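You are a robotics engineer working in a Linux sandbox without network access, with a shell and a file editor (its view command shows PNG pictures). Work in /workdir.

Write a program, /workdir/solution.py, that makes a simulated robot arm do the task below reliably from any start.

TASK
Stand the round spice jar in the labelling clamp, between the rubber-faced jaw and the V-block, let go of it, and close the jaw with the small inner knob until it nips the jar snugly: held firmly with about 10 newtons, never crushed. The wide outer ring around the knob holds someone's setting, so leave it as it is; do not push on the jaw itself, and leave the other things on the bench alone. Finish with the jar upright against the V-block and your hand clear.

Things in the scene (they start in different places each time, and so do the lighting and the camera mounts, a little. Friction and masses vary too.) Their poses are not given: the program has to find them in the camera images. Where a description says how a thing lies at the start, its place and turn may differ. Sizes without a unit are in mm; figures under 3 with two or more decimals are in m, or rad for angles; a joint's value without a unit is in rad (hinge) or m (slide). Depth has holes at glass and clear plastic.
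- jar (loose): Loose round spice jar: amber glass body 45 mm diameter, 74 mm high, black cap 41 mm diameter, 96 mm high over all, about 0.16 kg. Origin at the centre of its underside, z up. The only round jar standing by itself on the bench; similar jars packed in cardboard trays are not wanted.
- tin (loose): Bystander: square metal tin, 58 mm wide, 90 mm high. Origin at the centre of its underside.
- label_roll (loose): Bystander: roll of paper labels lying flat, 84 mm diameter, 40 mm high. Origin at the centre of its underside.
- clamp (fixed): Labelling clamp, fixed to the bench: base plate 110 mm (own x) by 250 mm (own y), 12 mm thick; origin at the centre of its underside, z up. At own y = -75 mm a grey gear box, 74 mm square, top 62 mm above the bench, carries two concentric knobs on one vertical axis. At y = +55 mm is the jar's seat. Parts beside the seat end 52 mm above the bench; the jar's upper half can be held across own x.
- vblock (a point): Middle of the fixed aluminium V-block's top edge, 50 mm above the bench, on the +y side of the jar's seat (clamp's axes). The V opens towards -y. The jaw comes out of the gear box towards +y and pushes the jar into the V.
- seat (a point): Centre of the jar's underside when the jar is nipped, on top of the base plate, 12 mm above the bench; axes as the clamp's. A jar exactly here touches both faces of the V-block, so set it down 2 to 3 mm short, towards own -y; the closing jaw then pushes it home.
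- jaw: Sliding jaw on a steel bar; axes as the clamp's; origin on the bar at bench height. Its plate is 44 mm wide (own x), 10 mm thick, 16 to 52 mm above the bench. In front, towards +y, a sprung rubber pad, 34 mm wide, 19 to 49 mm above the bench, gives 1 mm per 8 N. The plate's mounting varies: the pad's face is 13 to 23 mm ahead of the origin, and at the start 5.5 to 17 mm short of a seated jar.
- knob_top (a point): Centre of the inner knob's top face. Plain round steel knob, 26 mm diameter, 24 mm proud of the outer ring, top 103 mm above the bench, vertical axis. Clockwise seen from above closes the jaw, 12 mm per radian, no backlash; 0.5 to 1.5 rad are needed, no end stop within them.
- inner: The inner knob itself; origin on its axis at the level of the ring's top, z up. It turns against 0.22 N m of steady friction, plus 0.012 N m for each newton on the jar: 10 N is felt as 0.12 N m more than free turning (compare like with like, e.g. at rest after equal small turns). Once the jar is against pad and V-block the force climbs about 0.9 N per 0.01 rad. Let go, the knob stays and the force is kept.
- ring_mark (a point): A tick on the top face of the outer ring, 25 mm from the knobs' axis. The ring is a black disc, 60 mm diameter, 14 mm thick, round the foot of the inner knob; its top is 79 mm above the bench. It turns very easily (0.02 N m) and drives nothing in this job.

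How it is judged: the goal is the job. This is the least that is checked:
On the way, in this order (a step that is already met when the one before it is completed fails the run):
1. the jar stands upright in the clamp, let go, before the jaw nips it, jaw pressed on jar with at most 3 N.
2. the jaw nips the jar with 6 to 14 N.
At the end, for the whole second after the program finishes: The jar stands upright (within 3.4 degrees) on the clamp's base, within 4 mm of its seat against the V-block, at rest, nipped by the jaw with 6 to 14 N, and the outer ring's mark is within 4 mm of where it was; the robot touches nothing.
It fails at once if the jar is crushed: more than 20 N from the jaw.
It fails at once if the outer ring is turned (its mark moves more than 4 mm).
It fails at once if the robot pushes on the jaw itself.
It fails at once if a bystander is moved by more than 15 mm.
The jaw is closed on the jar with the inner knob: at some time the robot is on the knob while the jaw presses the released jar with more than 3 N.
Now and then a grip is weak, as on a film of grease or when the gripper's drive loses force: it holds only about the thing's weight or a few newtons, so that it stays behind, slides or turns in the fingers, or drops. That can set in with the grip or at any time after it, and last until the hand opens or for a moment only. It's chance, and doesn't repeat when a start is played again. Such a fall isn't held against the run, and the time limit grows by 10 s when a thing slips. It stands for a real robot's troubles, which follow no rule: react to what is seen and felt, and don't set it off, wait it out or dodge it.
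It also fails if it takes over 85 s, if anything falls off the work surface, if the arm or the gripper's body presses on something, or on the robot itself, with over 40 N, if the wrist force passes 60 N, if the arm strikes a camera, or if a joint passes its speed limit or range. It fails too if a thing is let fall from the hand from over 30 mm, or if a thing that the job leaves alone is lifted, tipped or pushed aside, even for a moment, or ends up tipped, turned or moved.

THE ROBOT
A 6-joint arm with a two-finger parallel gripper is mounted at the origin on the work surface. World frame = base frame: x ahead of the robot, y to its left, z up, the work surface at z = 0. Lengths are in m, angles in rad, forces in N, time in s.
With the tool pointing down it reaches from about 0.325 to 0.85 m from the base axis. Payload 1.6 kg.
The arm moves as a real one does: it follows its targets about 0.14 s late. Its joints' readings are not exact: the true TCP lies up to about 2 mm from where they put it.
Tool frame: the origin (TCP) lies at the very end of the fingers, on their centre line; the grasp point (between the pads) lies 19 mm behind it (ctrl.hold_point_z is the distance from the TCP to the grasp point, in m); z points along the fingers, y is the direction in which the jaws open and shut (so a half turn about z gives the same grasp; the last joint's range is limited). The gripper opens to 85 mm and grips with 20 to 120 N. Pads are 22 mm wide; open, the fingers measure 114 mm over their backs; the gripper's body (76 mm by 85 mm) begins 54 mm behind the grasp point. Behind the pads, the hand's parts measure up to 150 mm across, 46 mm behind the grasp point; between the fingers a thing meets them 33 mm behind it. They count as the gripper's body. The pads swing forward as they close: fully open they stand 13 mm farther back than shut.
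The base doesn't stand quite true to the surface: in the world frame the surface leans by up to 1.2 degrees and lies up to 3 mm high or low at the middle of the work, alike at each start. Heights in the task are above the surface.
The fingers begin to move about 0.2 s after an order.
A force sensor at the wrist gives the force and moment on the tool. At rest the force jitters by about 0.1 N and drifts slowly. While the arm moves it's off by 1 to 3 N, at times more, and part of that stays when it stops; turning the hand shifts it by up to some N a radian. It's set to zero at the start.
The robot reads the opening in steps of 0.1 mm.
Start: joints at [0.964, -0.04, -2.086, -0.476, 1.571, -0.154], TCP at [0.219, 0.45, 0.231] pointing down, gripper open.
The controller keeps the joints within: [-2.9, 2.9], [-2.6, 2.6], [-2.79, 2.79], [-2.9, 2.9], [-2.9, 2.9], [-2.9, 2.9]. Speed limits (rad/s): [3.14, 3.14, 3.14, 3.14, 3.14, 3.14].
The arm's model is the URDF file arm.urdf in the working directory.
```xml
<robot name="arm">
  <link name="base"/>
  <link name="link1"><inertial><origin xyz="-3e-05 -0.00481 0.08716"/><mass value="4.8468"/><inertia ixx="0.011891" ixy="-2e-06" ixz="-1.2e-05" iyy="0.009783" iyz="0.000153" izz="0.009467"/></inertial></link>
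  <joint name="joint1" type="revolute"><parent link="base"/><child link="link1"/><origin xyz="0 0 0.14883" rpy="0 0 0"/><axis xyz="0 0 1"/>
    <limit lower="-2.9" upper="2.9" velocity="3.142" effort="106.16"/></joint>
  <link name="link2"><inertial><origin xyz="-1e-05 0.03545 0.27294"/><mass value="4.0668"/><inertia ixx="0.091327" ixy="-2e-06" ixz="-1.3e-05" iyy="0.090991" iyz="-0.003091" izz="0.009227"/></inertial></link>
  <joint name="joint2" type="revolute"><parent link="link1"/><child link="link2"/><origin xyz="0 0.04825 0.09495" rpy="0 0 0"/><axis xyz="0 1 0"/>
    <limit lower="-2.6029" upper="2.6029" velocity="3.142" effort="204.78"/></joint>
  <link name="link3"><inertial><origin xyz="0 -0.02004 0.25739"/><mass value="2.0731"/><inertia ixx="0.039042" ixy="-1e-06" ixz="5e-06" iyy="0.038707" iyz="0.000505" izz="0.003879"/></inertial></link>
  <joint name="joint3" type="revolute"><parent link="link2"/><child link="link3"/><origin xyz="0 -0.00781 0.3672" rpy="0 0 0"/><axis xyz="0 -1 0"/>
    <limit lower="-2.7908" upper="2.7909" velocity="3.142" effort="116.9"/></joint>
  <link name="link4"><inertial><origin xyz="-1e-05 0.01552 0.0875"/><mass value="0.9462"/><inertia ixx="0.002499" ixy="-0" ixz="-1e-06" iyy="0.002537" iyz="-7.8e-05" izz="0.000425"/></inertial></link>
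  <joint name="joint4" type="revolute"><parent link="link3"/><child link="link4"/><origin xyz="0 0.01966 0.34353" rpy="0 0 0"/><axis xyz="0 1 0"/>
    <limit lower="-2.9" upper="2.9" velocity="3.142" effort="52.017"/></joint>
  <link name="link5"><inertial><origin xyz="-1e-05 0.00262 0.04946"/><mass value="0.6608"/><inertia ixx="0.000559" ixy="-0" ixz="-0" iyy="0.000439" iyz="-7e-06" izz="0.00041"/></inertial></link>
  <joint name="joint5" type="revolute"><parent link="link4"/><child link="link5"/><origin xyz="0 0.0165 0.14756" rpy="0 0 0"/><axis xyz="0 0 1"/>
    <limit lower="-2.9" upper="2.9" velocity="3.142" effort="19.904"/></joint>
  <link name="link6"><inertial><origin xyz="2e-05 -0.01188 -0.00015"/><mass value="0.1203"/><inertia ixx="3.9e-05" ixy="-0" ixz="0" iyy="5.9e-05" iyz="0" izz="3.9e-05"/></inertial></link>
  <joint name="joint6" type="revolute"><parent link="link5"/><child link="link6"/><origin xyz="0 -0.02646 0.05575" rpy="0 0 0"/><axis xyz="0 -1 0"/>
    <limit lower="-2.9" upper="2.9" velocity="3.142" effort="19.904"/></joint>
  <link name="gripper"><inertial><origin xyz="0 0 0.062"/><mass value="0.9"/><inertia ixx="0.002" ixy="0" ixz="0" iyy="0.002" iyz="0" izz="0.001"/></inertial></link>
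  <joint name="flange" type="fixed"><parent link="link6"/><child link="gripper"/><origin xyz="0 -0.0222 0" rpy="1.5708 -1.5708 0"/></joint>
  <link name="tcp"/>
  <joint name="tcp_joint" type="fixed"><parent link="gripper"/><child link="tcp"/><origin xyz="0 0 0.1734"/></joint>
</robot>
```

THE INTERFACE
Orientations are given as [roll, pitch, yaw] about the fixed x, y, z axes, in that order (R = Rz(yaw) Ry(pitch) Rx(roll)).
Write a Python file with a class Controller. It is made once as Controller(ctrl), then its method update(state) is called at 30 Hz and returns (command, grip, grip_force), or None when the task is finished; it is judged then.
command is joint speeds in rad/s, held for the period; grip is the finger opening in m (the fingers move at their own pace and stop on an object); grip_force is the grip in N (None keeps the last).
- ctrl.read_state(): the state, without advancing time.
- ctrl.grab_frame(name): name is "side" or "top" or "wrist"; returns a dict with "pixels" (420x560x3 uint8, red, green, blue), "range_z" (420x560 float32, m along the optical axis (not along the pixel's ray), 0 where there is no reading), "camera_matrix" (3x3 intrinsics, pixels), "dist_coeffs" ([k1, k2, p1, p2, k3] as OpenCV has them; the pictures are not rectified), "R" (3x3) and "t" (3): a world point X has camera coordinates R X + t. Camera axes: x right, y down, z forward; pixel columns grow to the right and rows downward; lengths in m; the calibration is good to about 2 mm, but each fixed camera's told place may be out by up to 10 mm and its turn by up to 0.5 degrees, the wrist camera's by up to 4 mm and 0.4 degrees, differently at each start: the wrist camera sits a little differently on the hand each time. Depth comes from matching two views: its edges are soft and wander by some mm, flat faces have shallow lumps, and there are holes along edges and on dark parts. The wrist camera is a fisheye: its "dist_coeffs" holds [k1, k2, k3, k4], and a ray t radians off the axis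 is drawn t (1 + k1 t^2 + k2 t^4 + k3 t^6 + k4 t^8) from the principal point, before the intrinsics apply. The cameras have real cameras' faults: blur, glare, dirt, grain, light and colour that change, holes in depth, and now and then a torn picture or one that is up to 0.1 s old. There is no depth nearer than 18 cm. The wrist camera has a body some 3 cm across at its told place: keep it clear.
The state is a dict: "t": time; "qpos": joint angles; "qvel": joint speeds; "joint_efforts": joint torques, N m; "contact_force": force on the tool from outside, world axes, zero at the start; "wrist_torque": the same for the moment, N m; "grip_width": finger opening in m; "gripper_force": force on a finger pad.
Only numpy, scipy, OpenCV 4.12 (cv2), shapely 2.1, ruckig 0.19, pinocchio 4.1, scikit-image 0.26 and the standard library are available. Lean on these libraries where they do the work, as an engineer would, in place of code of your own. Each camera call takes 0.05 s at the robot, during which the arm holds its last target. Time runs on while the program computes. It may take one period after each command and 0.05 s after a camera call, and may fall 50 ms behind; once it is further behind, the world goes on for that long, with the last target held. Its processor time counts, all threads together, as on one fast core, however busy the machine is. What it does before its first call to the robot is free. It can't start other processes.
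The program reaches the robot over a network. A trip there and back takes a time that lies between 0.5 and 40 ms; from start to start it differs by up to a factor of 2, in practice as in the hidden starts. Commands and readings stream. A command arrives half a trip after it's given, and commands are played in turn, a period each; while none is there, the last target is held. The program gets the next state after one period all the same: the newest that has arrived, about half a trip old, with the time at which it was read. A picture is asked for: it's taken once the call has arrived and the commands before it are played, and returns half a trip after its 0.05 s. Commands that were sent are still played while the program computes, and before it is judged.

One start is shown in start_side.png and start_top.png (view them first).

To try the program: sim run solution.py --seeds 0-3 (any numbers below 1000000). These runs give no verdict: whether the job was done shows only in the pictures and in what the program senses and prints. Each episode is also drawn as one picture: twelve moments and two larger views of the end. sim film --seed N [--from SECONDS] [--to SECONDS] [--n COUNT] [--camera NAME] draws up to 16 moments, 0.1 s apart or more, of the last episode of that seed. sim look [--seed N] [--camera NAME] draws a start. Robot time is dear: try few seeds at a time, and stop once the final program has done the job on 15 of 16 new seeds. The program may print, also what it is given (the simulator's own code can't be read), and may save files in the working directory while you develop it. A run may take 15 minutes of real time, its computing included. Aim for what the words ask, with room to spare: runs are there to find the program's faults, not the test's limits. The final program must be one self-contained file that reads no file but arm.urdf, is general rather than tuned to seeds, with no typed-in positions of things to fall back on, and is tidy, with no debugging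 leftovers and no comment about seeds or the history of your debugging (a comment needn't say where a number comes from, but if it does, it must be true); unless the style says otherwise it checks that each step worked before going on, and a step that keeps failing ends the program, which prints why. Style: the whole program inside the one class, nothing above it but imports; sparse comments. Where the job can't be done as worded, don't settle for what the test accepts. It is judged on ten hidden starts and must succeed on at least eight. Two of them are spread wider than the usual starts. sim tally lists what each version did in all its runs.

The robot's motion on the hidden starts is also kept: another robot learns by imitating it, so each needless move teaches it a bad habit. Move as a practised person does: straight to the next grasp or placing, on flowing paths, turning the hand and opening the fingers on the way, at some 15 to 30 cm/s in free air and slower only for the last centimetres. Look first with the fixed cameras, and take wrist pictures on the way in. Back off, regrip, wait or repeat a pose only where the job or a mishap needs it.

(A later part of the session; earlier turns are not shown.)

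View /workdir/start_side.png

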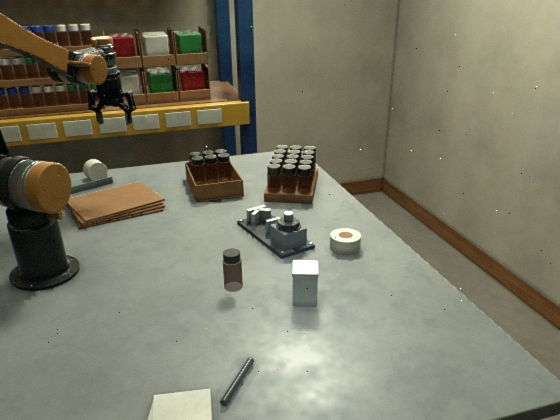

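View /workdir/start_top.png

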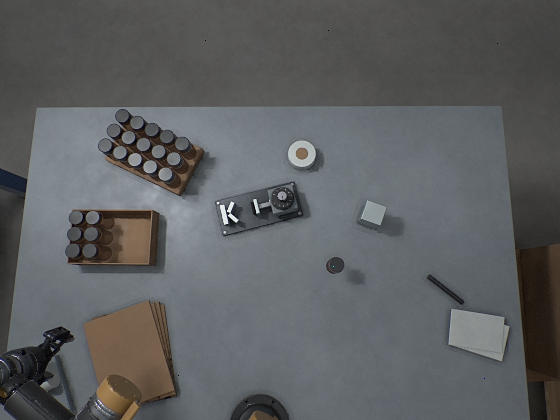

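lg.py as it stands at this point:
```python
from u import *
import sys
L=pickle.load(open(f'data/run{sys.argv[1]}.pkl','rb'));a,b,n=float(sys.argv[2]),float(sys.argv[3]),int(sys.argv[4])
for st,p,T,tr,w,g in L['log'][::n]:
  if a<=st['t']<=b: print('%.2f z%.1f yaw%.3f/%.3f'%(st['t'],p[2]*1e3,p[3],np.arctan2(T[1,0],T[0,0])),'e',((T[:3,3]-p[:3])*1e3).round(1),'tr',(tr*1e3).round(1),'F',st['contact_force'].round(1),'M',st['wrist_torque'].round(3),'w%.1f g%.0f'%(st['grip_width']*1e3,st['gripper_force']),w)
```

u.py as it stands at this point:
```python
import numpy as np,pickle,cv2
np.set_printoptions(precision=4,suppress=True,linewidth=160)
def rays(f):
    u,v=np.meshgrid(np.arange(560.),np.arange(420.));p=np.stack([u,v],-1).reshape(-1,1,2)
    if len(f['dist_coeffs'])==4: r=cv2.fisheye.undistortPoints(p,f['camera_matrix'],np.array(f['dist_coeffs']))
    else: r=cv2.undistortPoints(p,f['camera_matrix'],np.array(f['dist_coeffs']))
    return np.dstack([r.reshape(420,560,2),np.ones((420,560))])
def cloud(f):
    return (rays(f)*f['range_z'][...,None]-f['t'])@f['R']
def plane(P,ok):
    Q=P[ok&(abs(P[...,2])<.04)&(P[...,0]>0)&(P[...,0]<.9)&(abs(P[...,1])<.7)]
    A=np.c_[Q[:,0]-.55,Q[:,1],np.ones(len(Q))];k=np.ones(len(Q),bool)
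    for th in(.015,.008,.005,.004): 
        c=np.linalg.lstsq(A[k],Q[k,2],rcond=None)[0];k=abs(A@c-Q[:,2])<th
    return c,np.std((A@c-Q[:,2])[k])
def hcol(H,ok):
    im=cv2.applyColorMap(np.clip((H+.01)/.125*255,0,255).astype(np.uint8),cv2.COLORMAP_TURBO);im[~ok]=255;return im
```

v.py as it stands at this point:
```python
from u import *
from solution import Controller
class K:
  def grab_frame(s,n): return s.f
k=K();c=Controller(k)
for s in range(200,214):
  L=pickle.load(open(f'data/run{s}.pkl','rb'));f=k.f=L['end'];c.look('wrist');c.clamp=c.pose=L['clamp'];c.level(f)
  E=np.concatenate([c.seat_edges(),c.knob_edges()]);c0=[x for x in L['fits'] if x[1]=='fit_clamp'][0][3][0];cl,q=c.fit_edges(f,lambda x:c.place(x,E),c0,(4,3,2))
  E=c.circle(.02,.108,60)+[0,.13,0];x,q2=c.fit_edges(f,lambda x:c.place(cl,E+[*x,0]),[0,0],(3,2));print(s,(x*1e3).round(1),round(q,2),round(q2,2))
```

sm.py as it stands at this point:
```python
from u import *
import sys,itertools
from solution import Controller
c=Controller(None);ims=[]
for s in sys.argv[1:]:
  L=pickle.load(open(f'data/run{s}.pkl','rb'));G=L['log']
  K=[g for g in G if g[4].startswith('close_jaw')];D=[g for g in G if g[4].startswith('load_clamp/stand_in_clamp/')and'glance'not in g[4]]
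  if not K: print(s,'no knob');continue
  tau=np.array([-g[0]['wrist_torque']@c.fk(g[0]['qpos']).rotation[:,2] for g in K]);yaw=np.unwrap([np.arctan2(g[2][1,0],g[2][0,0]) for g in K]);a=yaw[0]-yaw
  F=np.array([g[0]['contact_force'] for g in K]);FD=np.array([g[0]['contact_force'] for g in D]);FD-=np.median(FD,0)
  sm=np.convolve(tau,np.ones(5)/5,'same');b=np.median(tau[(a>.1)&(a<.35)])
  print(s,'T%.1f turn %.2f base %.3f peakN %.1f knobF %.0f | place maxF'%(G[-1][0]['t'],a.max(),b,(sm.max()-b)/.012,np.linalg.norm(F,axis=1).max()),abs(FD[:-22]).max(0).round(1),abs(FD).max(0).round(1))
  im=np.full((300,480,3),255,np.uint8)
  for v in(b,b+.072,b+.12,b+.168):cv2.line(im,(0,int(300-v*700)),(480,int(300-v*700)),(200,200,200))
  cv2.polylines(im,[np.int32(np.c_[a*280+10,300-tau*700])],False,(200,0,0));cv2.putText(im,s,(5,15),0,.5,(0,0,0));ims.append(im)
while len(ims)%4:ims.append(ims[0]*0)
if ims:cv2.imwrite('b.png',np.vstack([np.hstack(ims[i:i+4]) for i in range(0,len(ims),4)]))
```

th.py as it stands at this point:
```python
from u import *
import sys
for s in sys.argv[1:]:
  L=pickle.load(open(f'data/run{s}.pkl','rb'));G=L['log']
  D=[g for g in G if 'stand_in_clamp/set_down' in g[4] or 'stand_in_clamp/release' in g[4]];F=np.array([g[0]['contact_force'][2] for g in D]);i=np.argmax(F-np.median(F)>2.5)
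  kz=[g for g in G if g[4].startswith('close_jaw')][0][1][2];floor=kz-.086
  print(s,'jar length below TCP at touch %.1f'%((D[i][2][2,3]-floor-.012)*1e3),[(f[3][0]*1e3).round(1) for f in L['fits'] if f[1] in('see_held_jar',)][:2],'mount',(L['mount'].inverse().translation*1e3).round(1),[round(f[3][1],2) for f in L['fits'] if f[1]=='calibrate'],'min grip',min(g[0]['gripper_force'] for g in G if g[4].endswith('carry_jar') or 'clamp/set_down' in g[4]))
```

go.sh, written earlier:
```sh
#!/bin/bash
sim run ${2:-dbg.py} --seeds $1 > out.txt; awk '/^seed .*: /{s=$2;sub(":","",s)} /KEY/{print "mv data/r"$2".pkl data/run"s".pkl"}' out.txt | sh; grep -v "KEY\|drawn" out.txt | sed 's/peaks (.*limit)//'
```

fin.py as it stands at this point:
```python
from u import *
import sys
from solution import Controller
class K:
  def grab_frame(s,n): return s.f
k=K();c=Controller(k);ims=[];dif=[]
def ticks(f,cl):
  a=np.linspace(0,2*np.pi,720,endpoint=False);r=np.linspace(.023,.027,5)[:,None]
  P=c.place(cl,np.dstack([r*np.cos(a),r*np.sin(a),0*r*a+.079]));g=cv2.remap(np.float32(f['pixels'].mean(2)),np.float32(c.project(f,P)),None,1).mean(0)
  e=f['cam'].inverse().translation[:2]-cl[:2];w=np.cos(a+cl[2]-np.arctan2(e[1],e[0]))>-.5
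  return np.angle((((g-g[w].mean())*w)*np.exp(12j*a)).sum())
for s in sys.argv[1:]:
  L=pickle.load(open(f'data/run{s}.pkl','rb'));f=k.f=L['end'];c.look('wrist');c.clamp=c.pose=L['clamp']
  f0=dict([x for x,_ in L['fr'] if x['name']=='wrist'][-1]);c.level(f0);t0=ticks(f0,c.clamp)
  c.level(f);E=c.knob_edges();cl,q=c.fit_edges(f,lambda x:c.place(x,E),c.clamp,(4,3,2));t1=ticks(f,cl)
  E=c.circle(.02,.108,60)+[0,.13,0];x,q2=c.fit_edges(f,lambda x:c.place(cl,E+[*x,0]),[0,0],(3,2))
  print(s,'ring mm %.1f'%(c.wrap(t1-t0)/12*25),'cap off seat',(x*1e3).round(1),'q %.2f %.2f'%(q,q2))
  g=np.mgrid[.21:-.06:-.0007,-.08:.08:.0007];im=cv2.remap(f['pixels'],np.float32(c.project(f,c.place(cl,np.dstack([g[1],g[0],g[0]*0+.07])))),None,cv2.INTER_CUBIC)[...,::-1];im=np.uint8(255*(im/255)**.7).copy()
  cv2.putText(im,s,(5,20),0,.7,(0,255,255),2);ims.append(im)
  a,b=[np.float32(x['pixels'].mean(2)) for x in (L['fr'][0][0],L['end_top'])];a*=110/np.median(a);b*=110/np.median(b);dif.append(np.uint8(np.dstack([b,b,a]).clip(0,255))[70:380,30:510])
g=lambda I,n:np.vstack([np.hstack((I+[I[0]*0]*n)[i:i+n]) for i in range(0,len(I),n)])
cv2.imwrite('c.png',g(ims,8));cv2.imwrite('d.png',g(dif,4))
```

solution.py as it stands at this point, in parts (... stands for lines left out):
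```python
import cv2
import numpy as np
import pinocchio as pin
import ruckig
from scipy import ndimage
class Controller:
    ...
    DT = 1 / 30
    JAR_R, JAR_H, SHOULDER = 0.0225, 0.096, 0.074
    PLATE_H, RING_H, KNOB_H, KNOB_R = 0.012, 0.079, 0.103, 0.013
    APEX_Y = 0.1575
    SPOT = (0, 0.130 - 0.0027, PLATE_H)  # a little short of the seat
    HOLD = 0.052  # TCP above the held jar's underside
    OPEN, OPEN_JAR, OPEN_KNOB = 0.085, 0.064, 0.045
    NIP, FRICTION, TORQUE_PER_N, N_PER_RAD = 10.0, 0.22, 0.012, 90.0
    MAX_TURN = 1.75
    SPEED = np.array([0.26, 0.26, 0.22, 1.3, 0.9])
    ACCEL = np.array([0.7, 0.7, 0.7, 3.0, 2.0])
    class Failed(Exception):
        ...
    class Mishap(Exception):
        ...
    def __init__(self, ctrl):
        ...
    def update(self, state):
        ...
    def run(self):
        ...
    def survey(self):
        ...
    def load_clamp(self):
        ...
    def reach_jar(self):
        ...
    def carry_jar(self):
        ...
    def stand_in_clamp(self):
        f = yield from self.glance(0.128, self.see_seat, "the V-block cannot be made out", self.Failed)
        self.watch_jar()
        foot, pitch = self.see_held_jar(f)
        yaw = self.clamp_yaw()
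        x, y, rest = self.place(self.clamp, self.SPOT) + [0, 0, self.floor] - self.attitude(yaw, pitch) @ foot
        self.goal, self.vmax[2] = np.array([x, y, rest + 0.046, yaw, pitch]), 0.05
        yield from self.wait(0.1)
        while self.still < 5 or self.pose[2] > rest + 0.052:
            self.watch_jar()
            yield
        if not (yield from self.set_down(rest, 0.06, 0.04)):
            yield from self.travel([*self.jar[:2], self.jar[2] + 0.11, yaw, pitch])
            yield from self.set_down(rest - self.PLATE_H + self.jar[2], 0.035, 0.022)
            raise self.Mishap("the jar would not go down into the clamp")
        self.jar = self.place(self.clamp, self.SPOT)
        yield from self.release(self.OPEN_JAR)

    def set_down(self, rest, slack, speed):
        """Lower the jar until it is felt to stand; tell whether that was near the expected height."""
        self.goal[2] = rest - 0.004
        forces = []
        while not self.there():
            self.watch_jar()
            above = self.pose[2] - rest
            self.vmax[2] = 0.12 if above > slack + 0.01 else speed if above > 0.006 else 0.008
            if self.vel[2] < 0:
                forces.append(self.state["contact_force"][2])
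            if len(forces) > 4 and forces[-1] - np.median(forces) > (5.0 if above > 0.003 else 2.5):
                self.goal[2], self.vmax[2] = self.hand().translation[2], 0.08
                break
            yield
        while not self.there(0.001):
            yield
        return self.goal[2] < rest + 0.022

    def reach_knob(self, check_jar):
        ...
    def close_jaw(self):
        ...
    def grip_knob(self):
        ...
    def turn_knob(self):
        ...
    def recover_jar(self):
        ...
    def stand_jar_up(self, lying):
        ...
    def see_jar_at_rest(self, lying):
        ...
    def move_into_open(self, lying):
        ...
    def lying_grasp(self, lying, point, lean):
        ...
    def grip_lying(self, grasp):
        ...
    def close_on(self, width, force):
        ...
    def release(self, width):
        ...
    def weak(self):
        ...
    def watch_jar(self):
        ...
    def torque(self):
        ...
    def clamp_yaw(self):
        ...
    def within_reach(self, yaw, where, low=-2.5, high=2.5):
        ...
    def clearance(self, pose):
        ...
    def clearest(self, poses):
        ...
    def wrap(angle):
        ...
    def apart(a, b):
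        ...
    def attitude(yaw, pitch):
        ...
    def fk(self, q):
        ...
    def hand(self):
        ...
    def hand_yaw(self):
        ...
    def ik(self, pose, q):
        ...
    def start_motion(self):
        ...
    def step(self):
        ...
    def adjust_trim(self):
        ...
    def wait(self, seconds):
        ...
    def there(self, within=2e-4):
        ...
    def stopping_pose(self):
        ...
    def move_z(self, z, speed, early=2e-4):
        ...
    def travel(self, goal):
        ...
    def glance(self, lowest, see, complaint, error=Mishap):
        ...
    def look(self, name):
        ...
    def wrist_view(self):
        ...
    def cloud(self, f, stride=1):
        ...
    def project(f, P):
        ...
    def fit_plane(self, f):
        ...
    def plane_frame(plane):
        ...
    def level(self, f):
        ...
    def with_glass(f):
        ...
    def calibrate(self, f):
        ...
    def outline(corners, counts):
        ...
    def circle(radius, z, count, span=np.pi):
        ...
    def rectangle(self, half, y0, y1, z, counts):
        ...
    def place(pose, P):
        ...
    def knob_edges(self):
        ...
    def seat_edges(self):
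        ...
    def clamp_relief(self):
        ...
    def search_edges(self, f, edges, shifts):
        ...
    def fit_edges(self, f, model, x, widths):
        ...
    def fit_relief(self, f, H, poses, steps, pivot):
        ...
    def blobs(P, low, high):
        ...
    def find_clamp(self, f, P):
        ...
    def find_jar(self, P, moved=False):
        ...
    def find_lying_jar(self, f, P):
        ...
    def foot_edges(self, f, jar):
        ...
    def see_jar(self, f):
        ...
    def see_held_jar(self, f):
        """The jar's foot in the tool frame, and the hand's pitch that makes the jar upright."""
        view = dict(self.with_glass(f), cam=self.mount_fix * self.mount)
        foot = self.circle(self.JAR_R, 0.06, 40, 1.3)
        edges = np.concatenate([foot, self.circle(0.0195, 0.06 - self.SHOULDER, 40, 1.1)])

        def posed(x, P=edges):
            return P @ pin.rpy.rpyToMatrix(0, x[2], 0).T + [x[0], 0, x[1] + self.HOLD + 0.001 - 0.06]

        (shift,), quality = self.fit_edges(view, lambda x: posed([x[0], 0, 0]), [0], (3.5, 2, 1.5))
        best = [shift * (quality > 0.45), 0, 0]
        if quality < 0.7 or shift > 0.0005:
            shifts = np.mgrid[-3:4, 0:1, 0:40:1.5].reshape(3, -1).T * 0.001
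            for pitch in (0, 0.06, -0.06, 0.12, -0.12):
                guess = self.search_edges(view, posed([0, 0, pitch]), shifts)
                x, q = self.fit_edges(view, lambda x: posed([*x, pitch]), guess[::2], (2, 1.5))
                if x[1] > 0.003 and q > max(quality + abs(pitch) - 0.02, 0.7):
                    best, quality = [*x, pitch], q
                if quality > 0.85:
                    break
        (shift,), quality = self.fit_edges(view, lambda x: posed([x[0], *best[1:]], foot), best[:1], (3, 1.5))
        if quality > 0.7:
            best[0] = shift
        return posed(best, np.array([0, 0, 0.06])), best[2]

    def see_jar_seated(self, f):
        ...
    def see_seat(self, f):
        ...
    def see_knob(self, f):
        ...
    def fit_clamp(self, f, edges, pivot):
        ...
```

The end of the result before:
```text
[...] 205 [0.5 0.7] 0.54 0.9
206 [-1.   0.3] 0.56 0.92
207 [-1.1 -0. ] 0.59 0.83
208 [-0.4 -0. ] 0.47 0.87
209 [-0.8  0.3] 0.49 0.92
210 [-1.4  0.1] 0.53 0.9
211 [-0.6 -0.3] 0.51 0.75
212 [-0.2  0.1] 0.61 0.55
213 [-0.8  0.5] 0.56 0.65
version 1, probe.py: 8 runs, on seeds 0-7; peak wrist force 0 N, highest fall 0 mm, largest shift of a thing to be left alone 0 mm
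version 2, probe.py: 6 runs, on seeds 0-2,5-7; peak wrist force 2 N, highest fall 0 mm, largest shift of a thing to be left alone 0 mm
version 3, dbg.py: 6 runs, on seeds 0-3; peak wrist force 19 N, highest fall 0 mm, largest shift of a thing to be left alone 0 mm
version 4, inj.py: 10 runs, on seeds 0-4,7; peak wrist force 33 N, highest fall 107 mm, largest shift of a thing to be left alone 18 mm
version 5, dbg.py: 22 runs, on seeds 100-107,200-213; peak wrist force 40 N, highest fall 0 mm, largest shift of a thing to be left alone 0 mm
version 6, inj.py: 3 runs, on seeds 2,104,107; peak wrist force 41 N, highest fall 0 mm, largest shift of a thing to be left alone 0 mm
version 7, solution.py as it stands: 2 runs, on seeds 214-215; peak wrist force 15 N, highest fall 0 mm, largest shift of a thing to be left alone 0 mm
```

```bash
cd /workdir; python3 lg.py 213 4.4 6.8 5 | cut -c1-170; cat > v.py <<'E'
from u import *
from solution import *
c=Controller(None);o=[]
for s in (213,104,206):
  L=pickle.load(open(f'data/run{s}.pkl','rb'));i=[f[0] for f in L['fits'] if f[1]=='see_held_jar'][-1];f=dict(L['fr'][i][0],cam=L['mount'])
  E=np.concatenate([c.circle(.0225,.053,20,1.3),c.circle(.0195,.053-.074,20,1.1)])
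  im=cv2.resize(f['pixels'][180:320,225:345,::-1],None,fx=5,fy=5,interpolation=cv2.INTER_CUBIC);im2=cv2.resize(hcol(f['range_z']-.18,f['range_z']>0)[180:260,225:345],None,fx=5,fy=5,interpolation=0)
  for p in c.project(f,E[:,0]):
    for I in(im,im2):cv2.circle(I,tuple(((p-[225,180]+.5)*5).astype(int)),2,(0,200,0),-1)
  o.append(np.vstack([im,im2]))
cv2.imwrite('a.png',np.hstack(o))
E
python3 v.py
```

View /workdir/a.png

```text
4.54 z53.6 yaw1.479/1.480 e [-0.4  0.2  1.4] tr [-1.8 -0.   0. ] F [ 1.9 -0.9  0.6] M [-0.048 -0.229  0.002] w44.0 g29 load_clamp/carry_jar/close_on
4.71 z54.5 yaw1.479/1.480 e [-0.5  0.2  0.4] tr [-1.8 -0.   0. ] F [ 0.4 -0.5  2.2] M [-0.019 -0.128  0.01 ] w44.0 g30 load_clamp/carry_jar
4.88 z68.6 yaw1.479/1.480 e [ -1.6   0.4 -13.6] tr [-1.8 -0.   0. ] F [ 0.4 -0.5 -2.6] M [ 0.001 -0.006  0.007] w44.0 g30 load_clamp/carry_jar
5.04 z100.6 yaw1.479/1.480 e [ -3.5   0.6 -32.3] tr [-1.8 -0.   0. ] F [ 0.3 -0.4 -3.4] M [0.005 0.005 0.009] w44.2 g25 load_clamp/carry_jar
5.21 z134.7 yaw1.479/1.481 e [  5.1  -9.2 -35.4] tr [-1.8 -0.   0. ] F [-0.2 -0.9 -1.1] M [-0.09  -0.021 -0.002] w44.2 g24 load_clamp/carry_jar
5.38 z152.6 yaw1.479/1.480 e [ 15.7 -27.3 -19.3] tr [-1.8 -0.   0. ] F [ 1.8 -1.2  1. ] M [-0.065 -0.045  0.002] w44.2 g24 load_clamp/carry_jar
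5.54 z154.8 yaw1.479/1.481 e [ 17.2 -36.2  -3.9] tr [-1.8 -0.   0. ] F [ 0.4 -1.  -1.5] M [-0.025 -0.002  0.008] w44.2 g24 load_clamp/carry_jar
5.71 z154.8 yaw1.479/1.481 e [ 16.6 -37.1  -1. ] tr [-1.8 -0.   0. ] F [-0.1 -0.  -2. ] M [ 0.004  0.006 -0.   ] w44.2 g24 load_clamp/carry_jar
5.88 z154.8 yaw1.479/1.481 e [ 16.4 -37.2  -0.7] tr [-1.8 -0.   0. ] F [-1.   0.8 -2. ] M [ 0.003 -0.004  0.006] w44.2 g24 load_clamp/carry_jar
6.04 z150.8 yaw1.479/1.481 e [ 16.5 -36.9   3.2] tr [-1.8 -0.   0. ] F [-0.2  0.2  0.2] M [ 0.006 -0.003  0.003] w44.2 g24 load_clamp/carry_jar
6.21 z141.1 yaw1.479/1.482 e [ 16.2 -26.6   8.2] tr [-1.8 -0.   0. ] F [ 0.2  1.  -1.2] M [ 0.016 -0.019  0.007] w44.2 g24 load_clamp/carry_jar
6.38 z140.0 yaw1.479/1.484 e [ 6.3 -8.3  1.3] tr [-1.8 -0.   0. ] F [-0.6  1.6 -1.5] M [0.07  0.047 0.006] w44.2 g24 load_clamp/stand_in_clamp/glance/wait
6.54 z137.2 yaw1.479/1.482 e [-0.6 -0.   2.8] tr [-1.8 -0.   0. ] F [-0.5  0.3 -1.8] M [0.027 0.01  0.009] w44.2 g24 load_clamp/stand_in_clamp/glance/wait
6.76 z133.0 yaw1.479/1.480 e [-1.9  0.6  4.9] tr [-1.6 -0.1  0. ] F [ 0.1  0.1 -1.8] M [0.011 0.01  0.006] w44.2 g24 load_clamp/stand_in_clamp/wait
```

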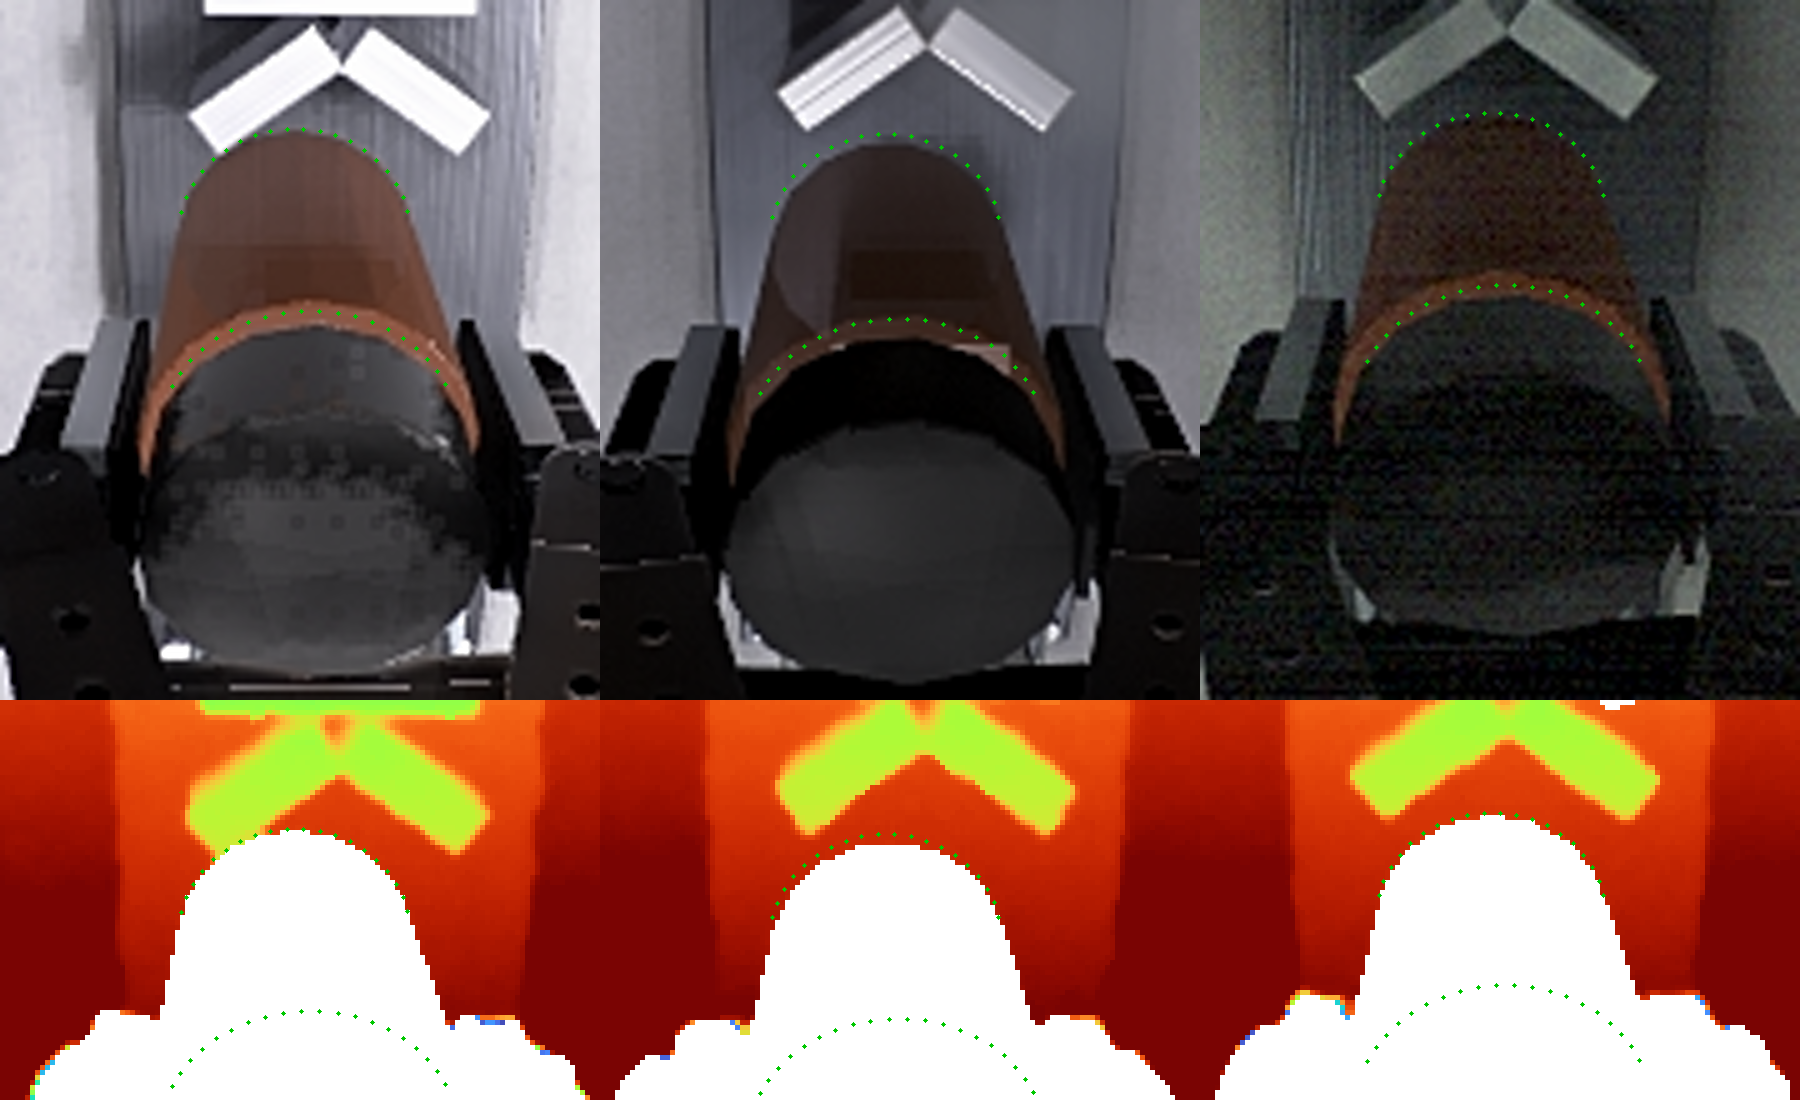

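```bash
cd /workdir; cat > edit.py <<'E'
s=open('solution.py').read()
def between(a,b,new):
    global s
    i=s.index(a);j=s.index(b,i) if b else len(s);s=s[:i]+new+s[j:]
def rep(a,b):
    global s
    assert s.count(a)==1,(a,s.count(a));s=s.replace(a,b)
between("        (shift,), quality = self.fit_edges(view, lambda x: posed([x[0], 0, 0])","        return posed(best",'''        (shift,), quality = self.fit_edges(view, lambda x: posed([x[0], 0, 0], foot), [0], (3.5, 2, 1.5))
        best = [shift * (quality > 0.6), 0, 0]
        # A jar that has slid down shows its foot farther forward.
        if quality < 0.6 or shift > 0.0007:
            shifts, score = np.mgrid[-3:4, 0:1, 0:40:1.5].reshape(3, -1).T * 0.001, 0.7
            for pitch in (0, 0.06, -0.06, 0.12, -0.12):
                guess = self.search_edges(view, posed([0, 0, pitch]), shifts)
                x, quality = self.fit_edges(view, lambda x: posed([*x, pitch]), guess[::2], (2, 1.5))
                if x[1] > 0.002 and abs(x[0]) < 0.004 and quality - abs(pitch) > score:
                    best, score = [*x, pitch], quality - abs(pitch)
                if quality > 0.85:
                    break
''')
rep("def set_down(self, rest, slack, speed):","def set_down(self, rest, slack, speed, overrun=0.004):")
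rep("self.goal[2] = rest - 0.004","self.goal[2] = rest - overrun")
rep("self.set_down(rest, 0.06, 0.04)","self.set_down(rest, 0.06, 0.04, foot[2] - self.HOLD + 0.004)")
open('solution.py','w').write(s)
E
python3 edit.py; cat > v.py <<'E'
from u import *
from solution import *
c=Controller(None)
for s in [0,1,2,3,4,7,*range(100,108),*range(200,214)]:
  L=pickle.load(open(f'data/run{s}.pkl','rb'));i=[f[0] for f in L['fits'] if f[1]=='see_held_jar'][-1];c.mount=L['mount']
  r=c.see_held_jar(L['fr'][i][0]);print(s,(r[0][::2]*1e3).round(1),r[1],end='; ')
E
python3 v.py; echo; md5sum solution.py;  ./go.sh 300-307 | grep -v "calibrate\|see_jar \|fit_"; S=$(seq 300 307); python3 sm.py $S; sed -i "s/E=c.knob_edges();cl,q/E=np.concatenate([c.seat_edges(),c.knob_edges()]);cl,q/" fin.py; python3 fin.py $S; python3 th.py $S | awk '{print $1,$8,$NF}'
```

View /workdir/c.png

```text
0 [ 0.1 53. ] 0; 1 [ 0.2 53. ] 0; 2 [-0.4 53. ] 0; 3 [-0.9 53. ] 0; 4 [ 0. 53.] 0; 7 [ 0.4 53. ] 0; 100 [-0. 53.] 0; 101 [-0.4 53. ] 0; 102 [ 0.6 53. ] 0; 103 [ 0.4 53. ] 0; 104 [-1.8 53. ] 0; 105 [-0.5 53. ] 0; 106 [-1.2 53. ] 0; 107 [-0.7 53. ] 0; 200 [-0.4 53. ] 0; 201 [-0.4 53. ] 0; 202 [ 0. 53.] 0; 203 [-0.7 53. ] 0; 204 [-0.5 53. ] 0; 205 [-0.2 53. ] 0; 206 [-0.8 53. ] 0; 207 [-0.6 53. ] 0; 208 [-1.2 53. ] 0; 209 [-1. 53.] 0; 210 [-0.8 53. ] 0; 211 [ 0. 53.] 0; 212 [ 0.9 53. ] 0; 213 [-0.5 53. ] 0; 
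ce5e4f2dbde1552b12d02839417facbf  solution.py
seed 300: ran (23.38 s, 0.07 s of it while the program computed)
  : {'wrist_N': 12.64, 'joint_speed': 0.24}
  printed:
    8.8 see_held_jar [0.0001] q 1.00
    13.4 see_jar_seated [0.0002 0.0001] q 0.79
    Jar nipped with about 9.8 N after 1.22 rad
seed 301: ran (24.6 s, 0.05 s of it while the program computed)
  : {'wrist_N': 13.43, 'joint_speed': 0.29}
  printed:
    9.4 see_held_jar [-0.0001] q 1.00
    13.9 see_jar_seated [-0.0011  0.    ] q 0.77
    Jar nipped with about 9.7 N after 1.36 rad
seed 302: ran (20.21 s, 0.06 s of it while the program computed)
  : {'wrist_N': 9.44, 'joint_speed': 0.3}
  printed:
    7.2 see_held_jar [-0.0001] q 1.00
    11.7 see_jar_seated [-0.0004 -0.0002] q 0.77
    Jar nipped with about 9.7 N after 0.87 rad
seed 303: ran (24.22 s, 0.07 s of it while the program computed)
  : {'wrist_N': 9.37, 'joint_speed': 0.24}
  printed:
    9.4 see_held_jar [-0.0008] q 1.00
    14.0 see_jar_seated [0.0002 0.0015] q 0.89
    Jar nipped with about 9.7 N after 1.22 rad
seed 304: ran (20.83 s, 0.05 s of it while the program computed)
  : {'wrist_N': 11.16, 'joint_speed': 0.28}
  printed:
    7.4 see_held_jar [-0.0007] q 1.00
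    11.9 see_jar_seated [-0.0003  0.0015] q 0.87
    Jar nipped with about 9.7 N after 0.98 rad
seed 305: ran (21.38 s, 0.07 s of it while the program computed)
  : {'wrist_N': 13.67, 'joint_speed': 0.22}
  printed:
    7.8 see_held_jar [-0.0004] q 0.90
    12.4 see_jar_seated [-0.001   0.0014] q 0.70
    Jar nipped with about 9.9 N after 0.99 rad
seed 306: ran (24.56 s, 0.07 s of it while the program computed)
  : {'wrist_N': 16.6, 'joint_speed': 0.3}
  printed:
    9.3 see_held_jar [-0.0005] q 0.88
    13.7 see_jar_seated [-0.0001  0.0013] q 0.73
    Jar nipped with about 9.9 N after 1.37 rad
seed 307: ran (22.96 s, 0.07 s of it while the program computed)
  : {'wrist_N': 11.07, 'joint_speed': 0.31}
  printed:
    8.2 see_held_jar [-0.0001] q 0.95
    12.7 see_jar_seated [-0.0015 -0.0002] q 0.84
    Jar nipped with about 9.7 N after 1.29 rad
8 run
300 T21.7 turn 1.22 base 0.233 peakN 10.4 knobF 14 | place maxF [0.8 0.6 0.8] [ 1.8  0.6 11.2]
301 T23.0 turn 1.37 base 0.228 peakN 10.3 knobF 16 | place maxF [0.8 0.5 0.8] [1.2 0.5 8.4]
302 T18.6 turn 0.88 base 0.224 peakN 10.6 knobF 10 | place maxF [0.6 0.9 0.8] [1.3 0.9 4.2]
303 T22.6 turn 1.23 base 0.233 peakN 10.2 knobF 12 | place maxF [1.  1.1 0.7] [1.7 1.1 8.6]
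304 T19.2 turn 0.99 base 0.227 peakN 10.4 knobF 13 | place maxF [0.8 0.6 0.6] [1.4 0.6 9.5]
305 T19.7 turn 0.99 base 0.232 peakN 10.1 knobF 14 | place maxF [1.  0.8 0.8] [1.3 0.8 8.7]
306 T22.9 turn 1.37 base 0.241 peakN 9.0 knobF 17 | place maxF [0.8 0.8 0.7] [1.6 0.8 9.8]
307 T21.3 turn 1.29 base 0.239 peakN 9.8 knobF 11 | place maxF [0.8 0.7 0.7] [1.1 0.7 7.7]
300 ring mm 0.6 cap off seat [0.5 0.1] q 0.39 0.90
301 ring mm 0.1 cap off seat [-1.6  0.1] q 0.56 0.95
302 ring mm 0.2 cap off seat [-0.5 -0.2] q 0.56 0.83
303 ring mm 0.2 cap off seat [-1.5  0.1] q 0.52 0.88
304 ring mm -0.5 cap off seat [0.6 0.5] q 0.36 0.82
305 ring mm 0.2 cap off seat [-0.8  0.3] q 0.52 0.82
306 ring mm 0.3 cap off seat [-1.6  0.4] q 0.53 0.90
307 ring mm 0.6 cap off seat [-0.3  0.1] q 0.55 0.87
300 53.1 29.864114820957184
301 53.0 29.604551196098328
302 53.5 22.282205522060394
303 52.4 29.767491817474365
304 53.1 29.430555403232574
305 53.0 29.260975420475006
306 52.8 29.51726585626602
307 52.8 29.254138469696045
```

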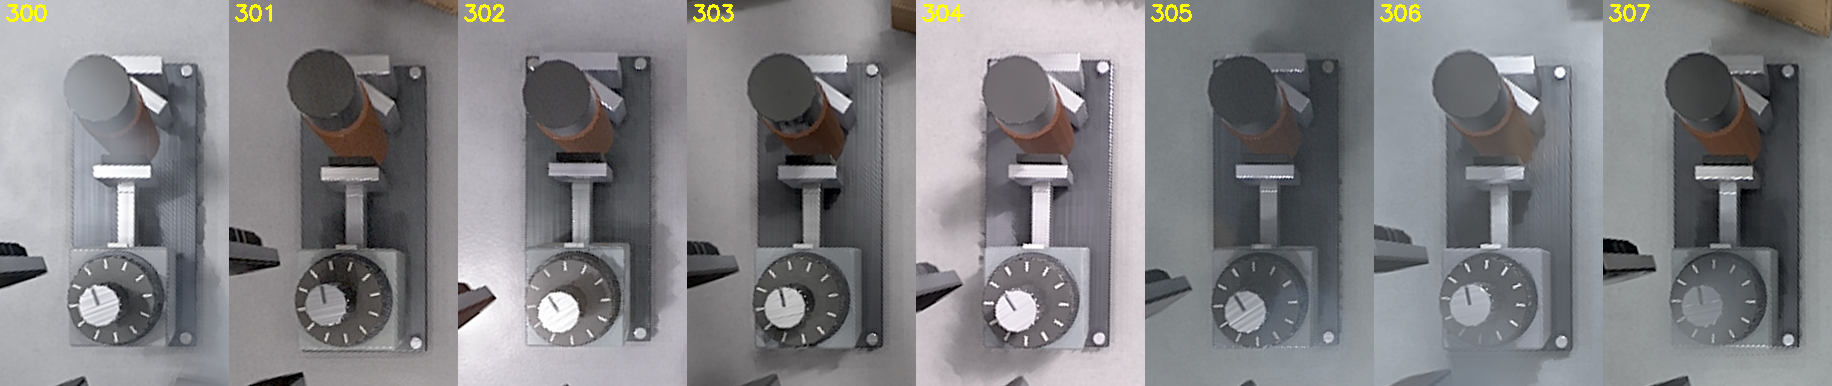

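```bash
cd /workdir; sim run solution.py --seeds 308-315 > out2.txt; grep -v drawn out2.txt | sed 's/peaks (.*limit)//'; python3 -c "
import cv2,re,numpy as np
I=[cv2.imread(p) for p in re.findall(r'/workdir/pics/\S+',open('out2.txt').read())]
I=[np.hstack([cv2.resize(i[790:940,190:370],None,fx=2.4,fy=2.4,interpolation=2),i[740:1100,660:1160]]) for i in I]
cv2.imwrite('a.png',np.vstack([np.hstack(I[k:k+2]) for k in range(0,8,2)]))"; md5sum solution.py; sim tally | tail -4; grep -n "#" solution.py; awk 'length>120' solution.py
```

View /workdir/a.png

```text
seed 308: ran (22.65 s, 0.07 s of it while the program computed)
  : {'wrist_N': 15.27, 'joint_speed': 0.25}
  printed:
    The jar is slipping: setting it down
    Gripping the jar again
    Jar nipped with about 9.9 N after 0.87 rad
seed 309: ran (19.53 s, 0.06 s of it while the program computed)
  : {'wrist_N': 12.26, 'joint_speed': 0.28}
  printed:
    Jar nipped with about 9.9 N after 0.94 rad
seed 310: ran (24.02 s, 0.05 s of it while the program computed)
  : {'wrist_N': 11.07, 'joint_speed': 0.27}
  printed:
    Jar nipped with about 9.8 N after 1.46 rad
seed 311: ran (21.87 s, 0.06 s of it while the program computed)
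  : {'wrist_N': 17.39, 'joint_speed': 0.27}
  printed:
    Jar nipped with about 9.9 N after 1.24 rad
seed 312: ran (21.64 s)
  : {'wrist_N': 9.82, 'joint_speed': 0.23}
  printed:
    Jar nipped with about 9.8 N after 1.03 rad
seed 313: ran (22.32 s, 0.05 s of it while the program computed)
  : {'wrist_N': 13.62, 'joint_speed': 0.25}
  printed:
    Jar nipped with about 9.7 N after 1.08 rad
seed 314: ran (21.01 s)
  : {'wrist_N': 9.6, 'joint_speed': 0.28}
  printed:
    Jar nipped with about 9.7 N after 1.10 rad
seed 315: ran (19.36 s, 0.05 s of it while the program computed)
  : {'wrist_N': 11.14, 'joint_speed': 0.28}
  printed:
    Jar nipped with about 9.7 N after 0.92 rad
8 run
ce5e4f2dbde1552b12d02839417facbf  solution.py
version 5, dbg.py: 30 runs, on seeds 100-107,200-213,300-307; peak wrist force 40 N, highest fall 0 mm, largest shift of a thing to be left alone 0 mm
version 6, inj.py: 3 runs, on seeds 2,104,107; peak wrist force 41 N, highest fall 0 mm, largest shift of a thing to be left alone 0 mm
version 7, solution.py: 2 runs, on seeds 214-215; peak wrist force 15 N, highest fall 0 mm, largest shift of a thing to be left alone 0 mm
version 8, solution.py as it stands: 8 runs, on seeds 308-315; peak wrist force 17 N, highest fall 0 mm, largest shift of a thing to be left alone 0 mm
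19:    SPOT = (0, 0.130 - 0.0027, PLATE_H)  # a little short of the seat
20:    HOLD = 0.052  # TCP above the held jar's underside
58:    # The job
184:        # Leave the last joint room for the whole clockwise turn.
191:        # The wrist has some play outwards but is stiff inwards, so err towards the base.
250:            # Never aim beyond the turn that would bring the force to the wanted nip.
258:    # Getting the jar back
327:        # Laid across the arm, the jar lets the hand lean both ways.
352:    # The hand
414:    # Motion
456:        # Ease down to a lowered speed limit: the planner's own braking would undershoot it.
544:    # Cameras
629:    # Shapes: an edge is a row of point pairs, each pair giving a place and a direction.
678:    # Finding things
810:        # A jar that has slid down shows its foot farther forward.
```

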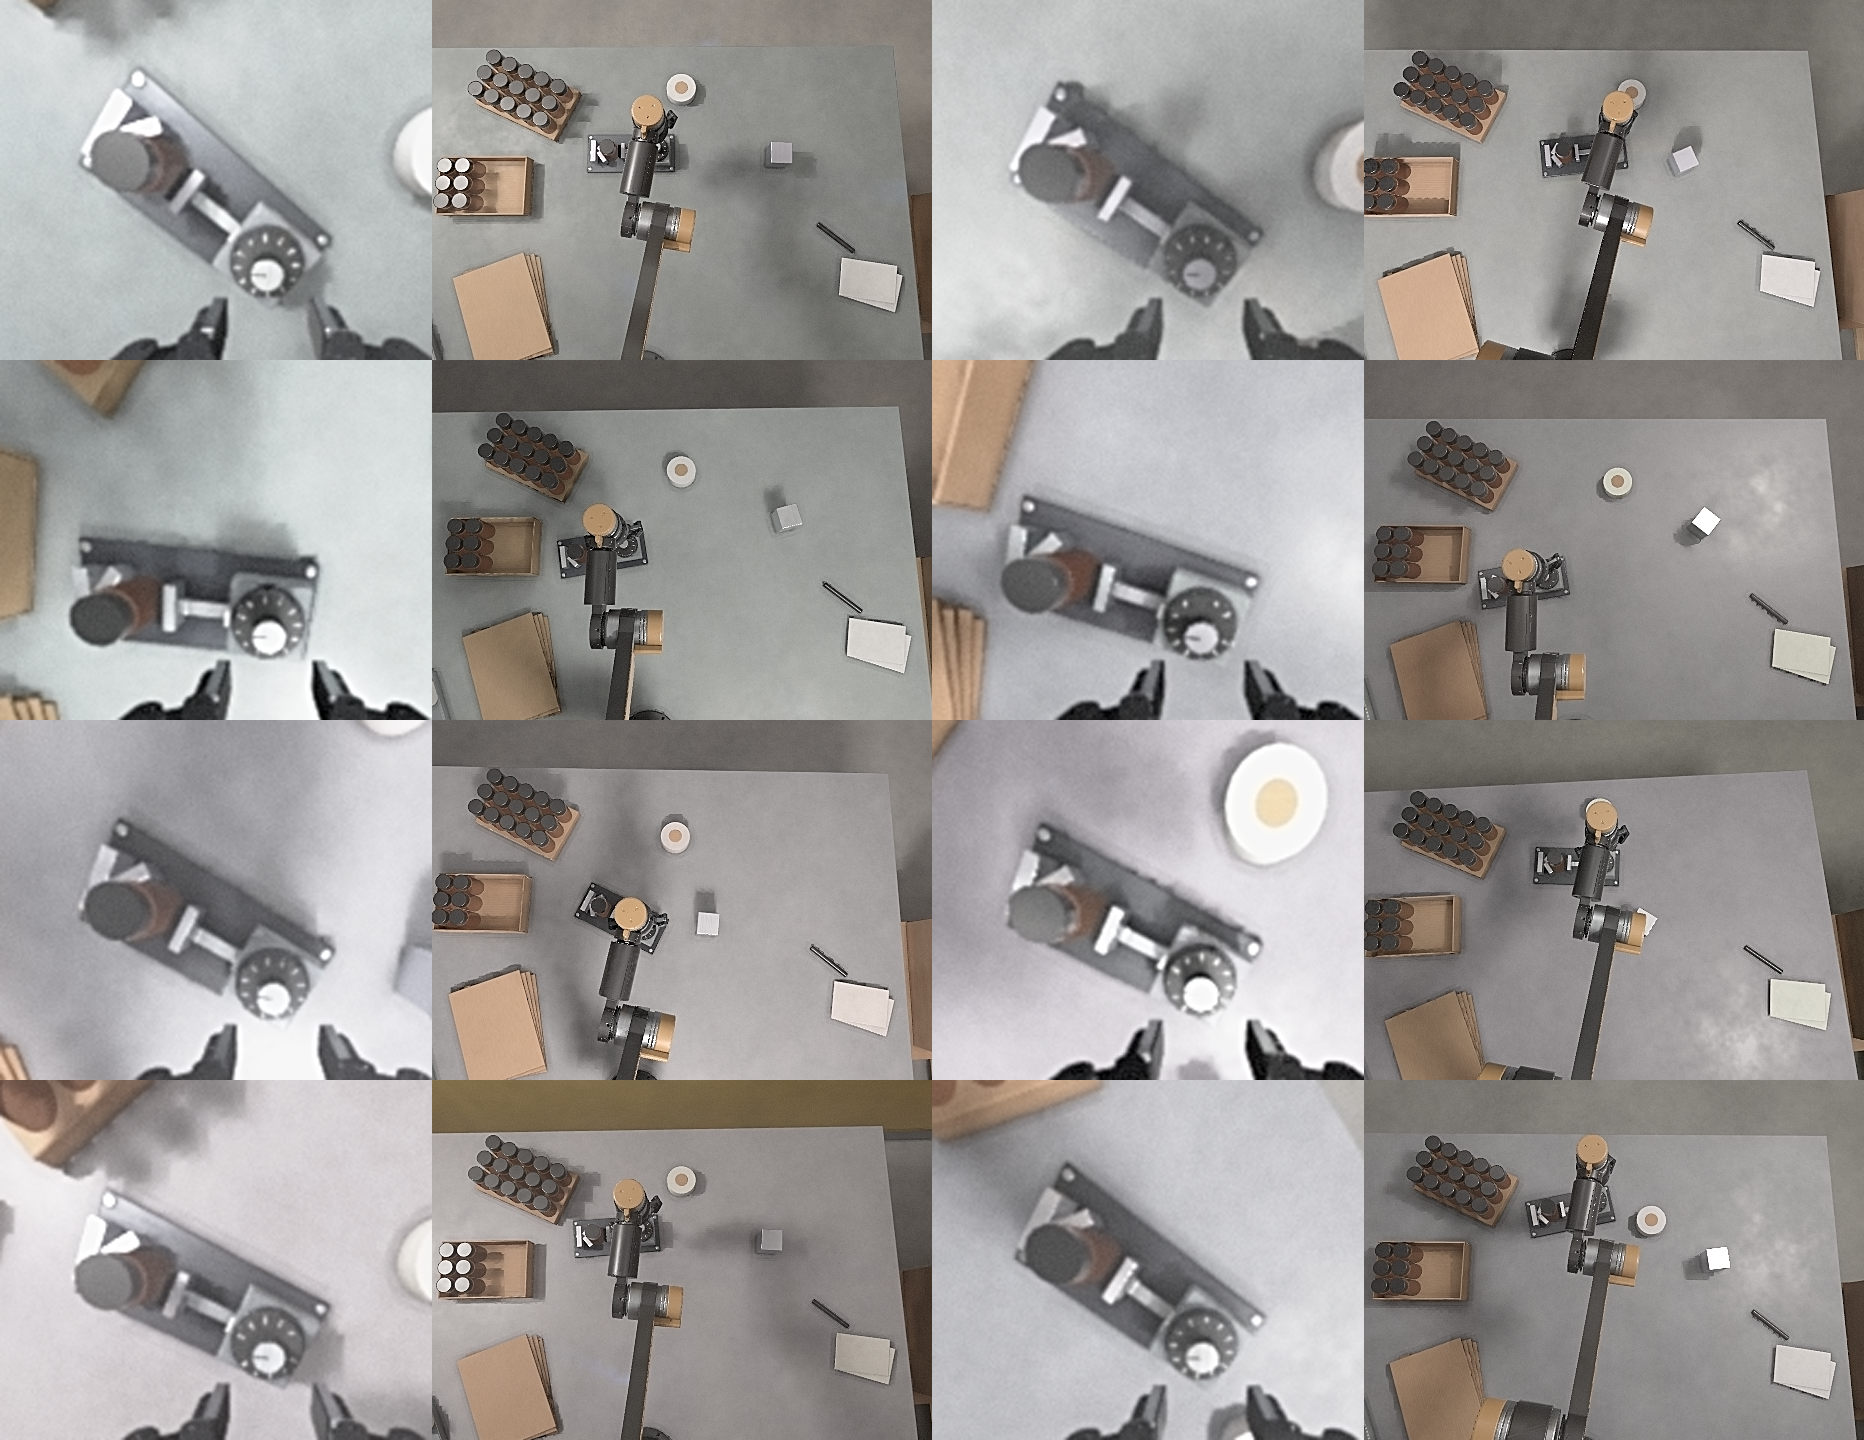

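```bash
cd /workdir; mkdir -p dev; mv ax.py base.py cal.py dbg.py edit.py fin.py inj.py lg.py ov.py probe.py rob.py sm.py th.py u.py v.py go.sh modes.txt out.txt out2.txt a.png b.png c.png d.png m_*.png data dev/; rm -rf __pycache__; md5sum solution.py; ls
```

```text
ce5e4f2dbde1552b12d02839417facbf  solution.py
arm.urdf
dev
pics
solution.py
start_side.png
start_top.png
```

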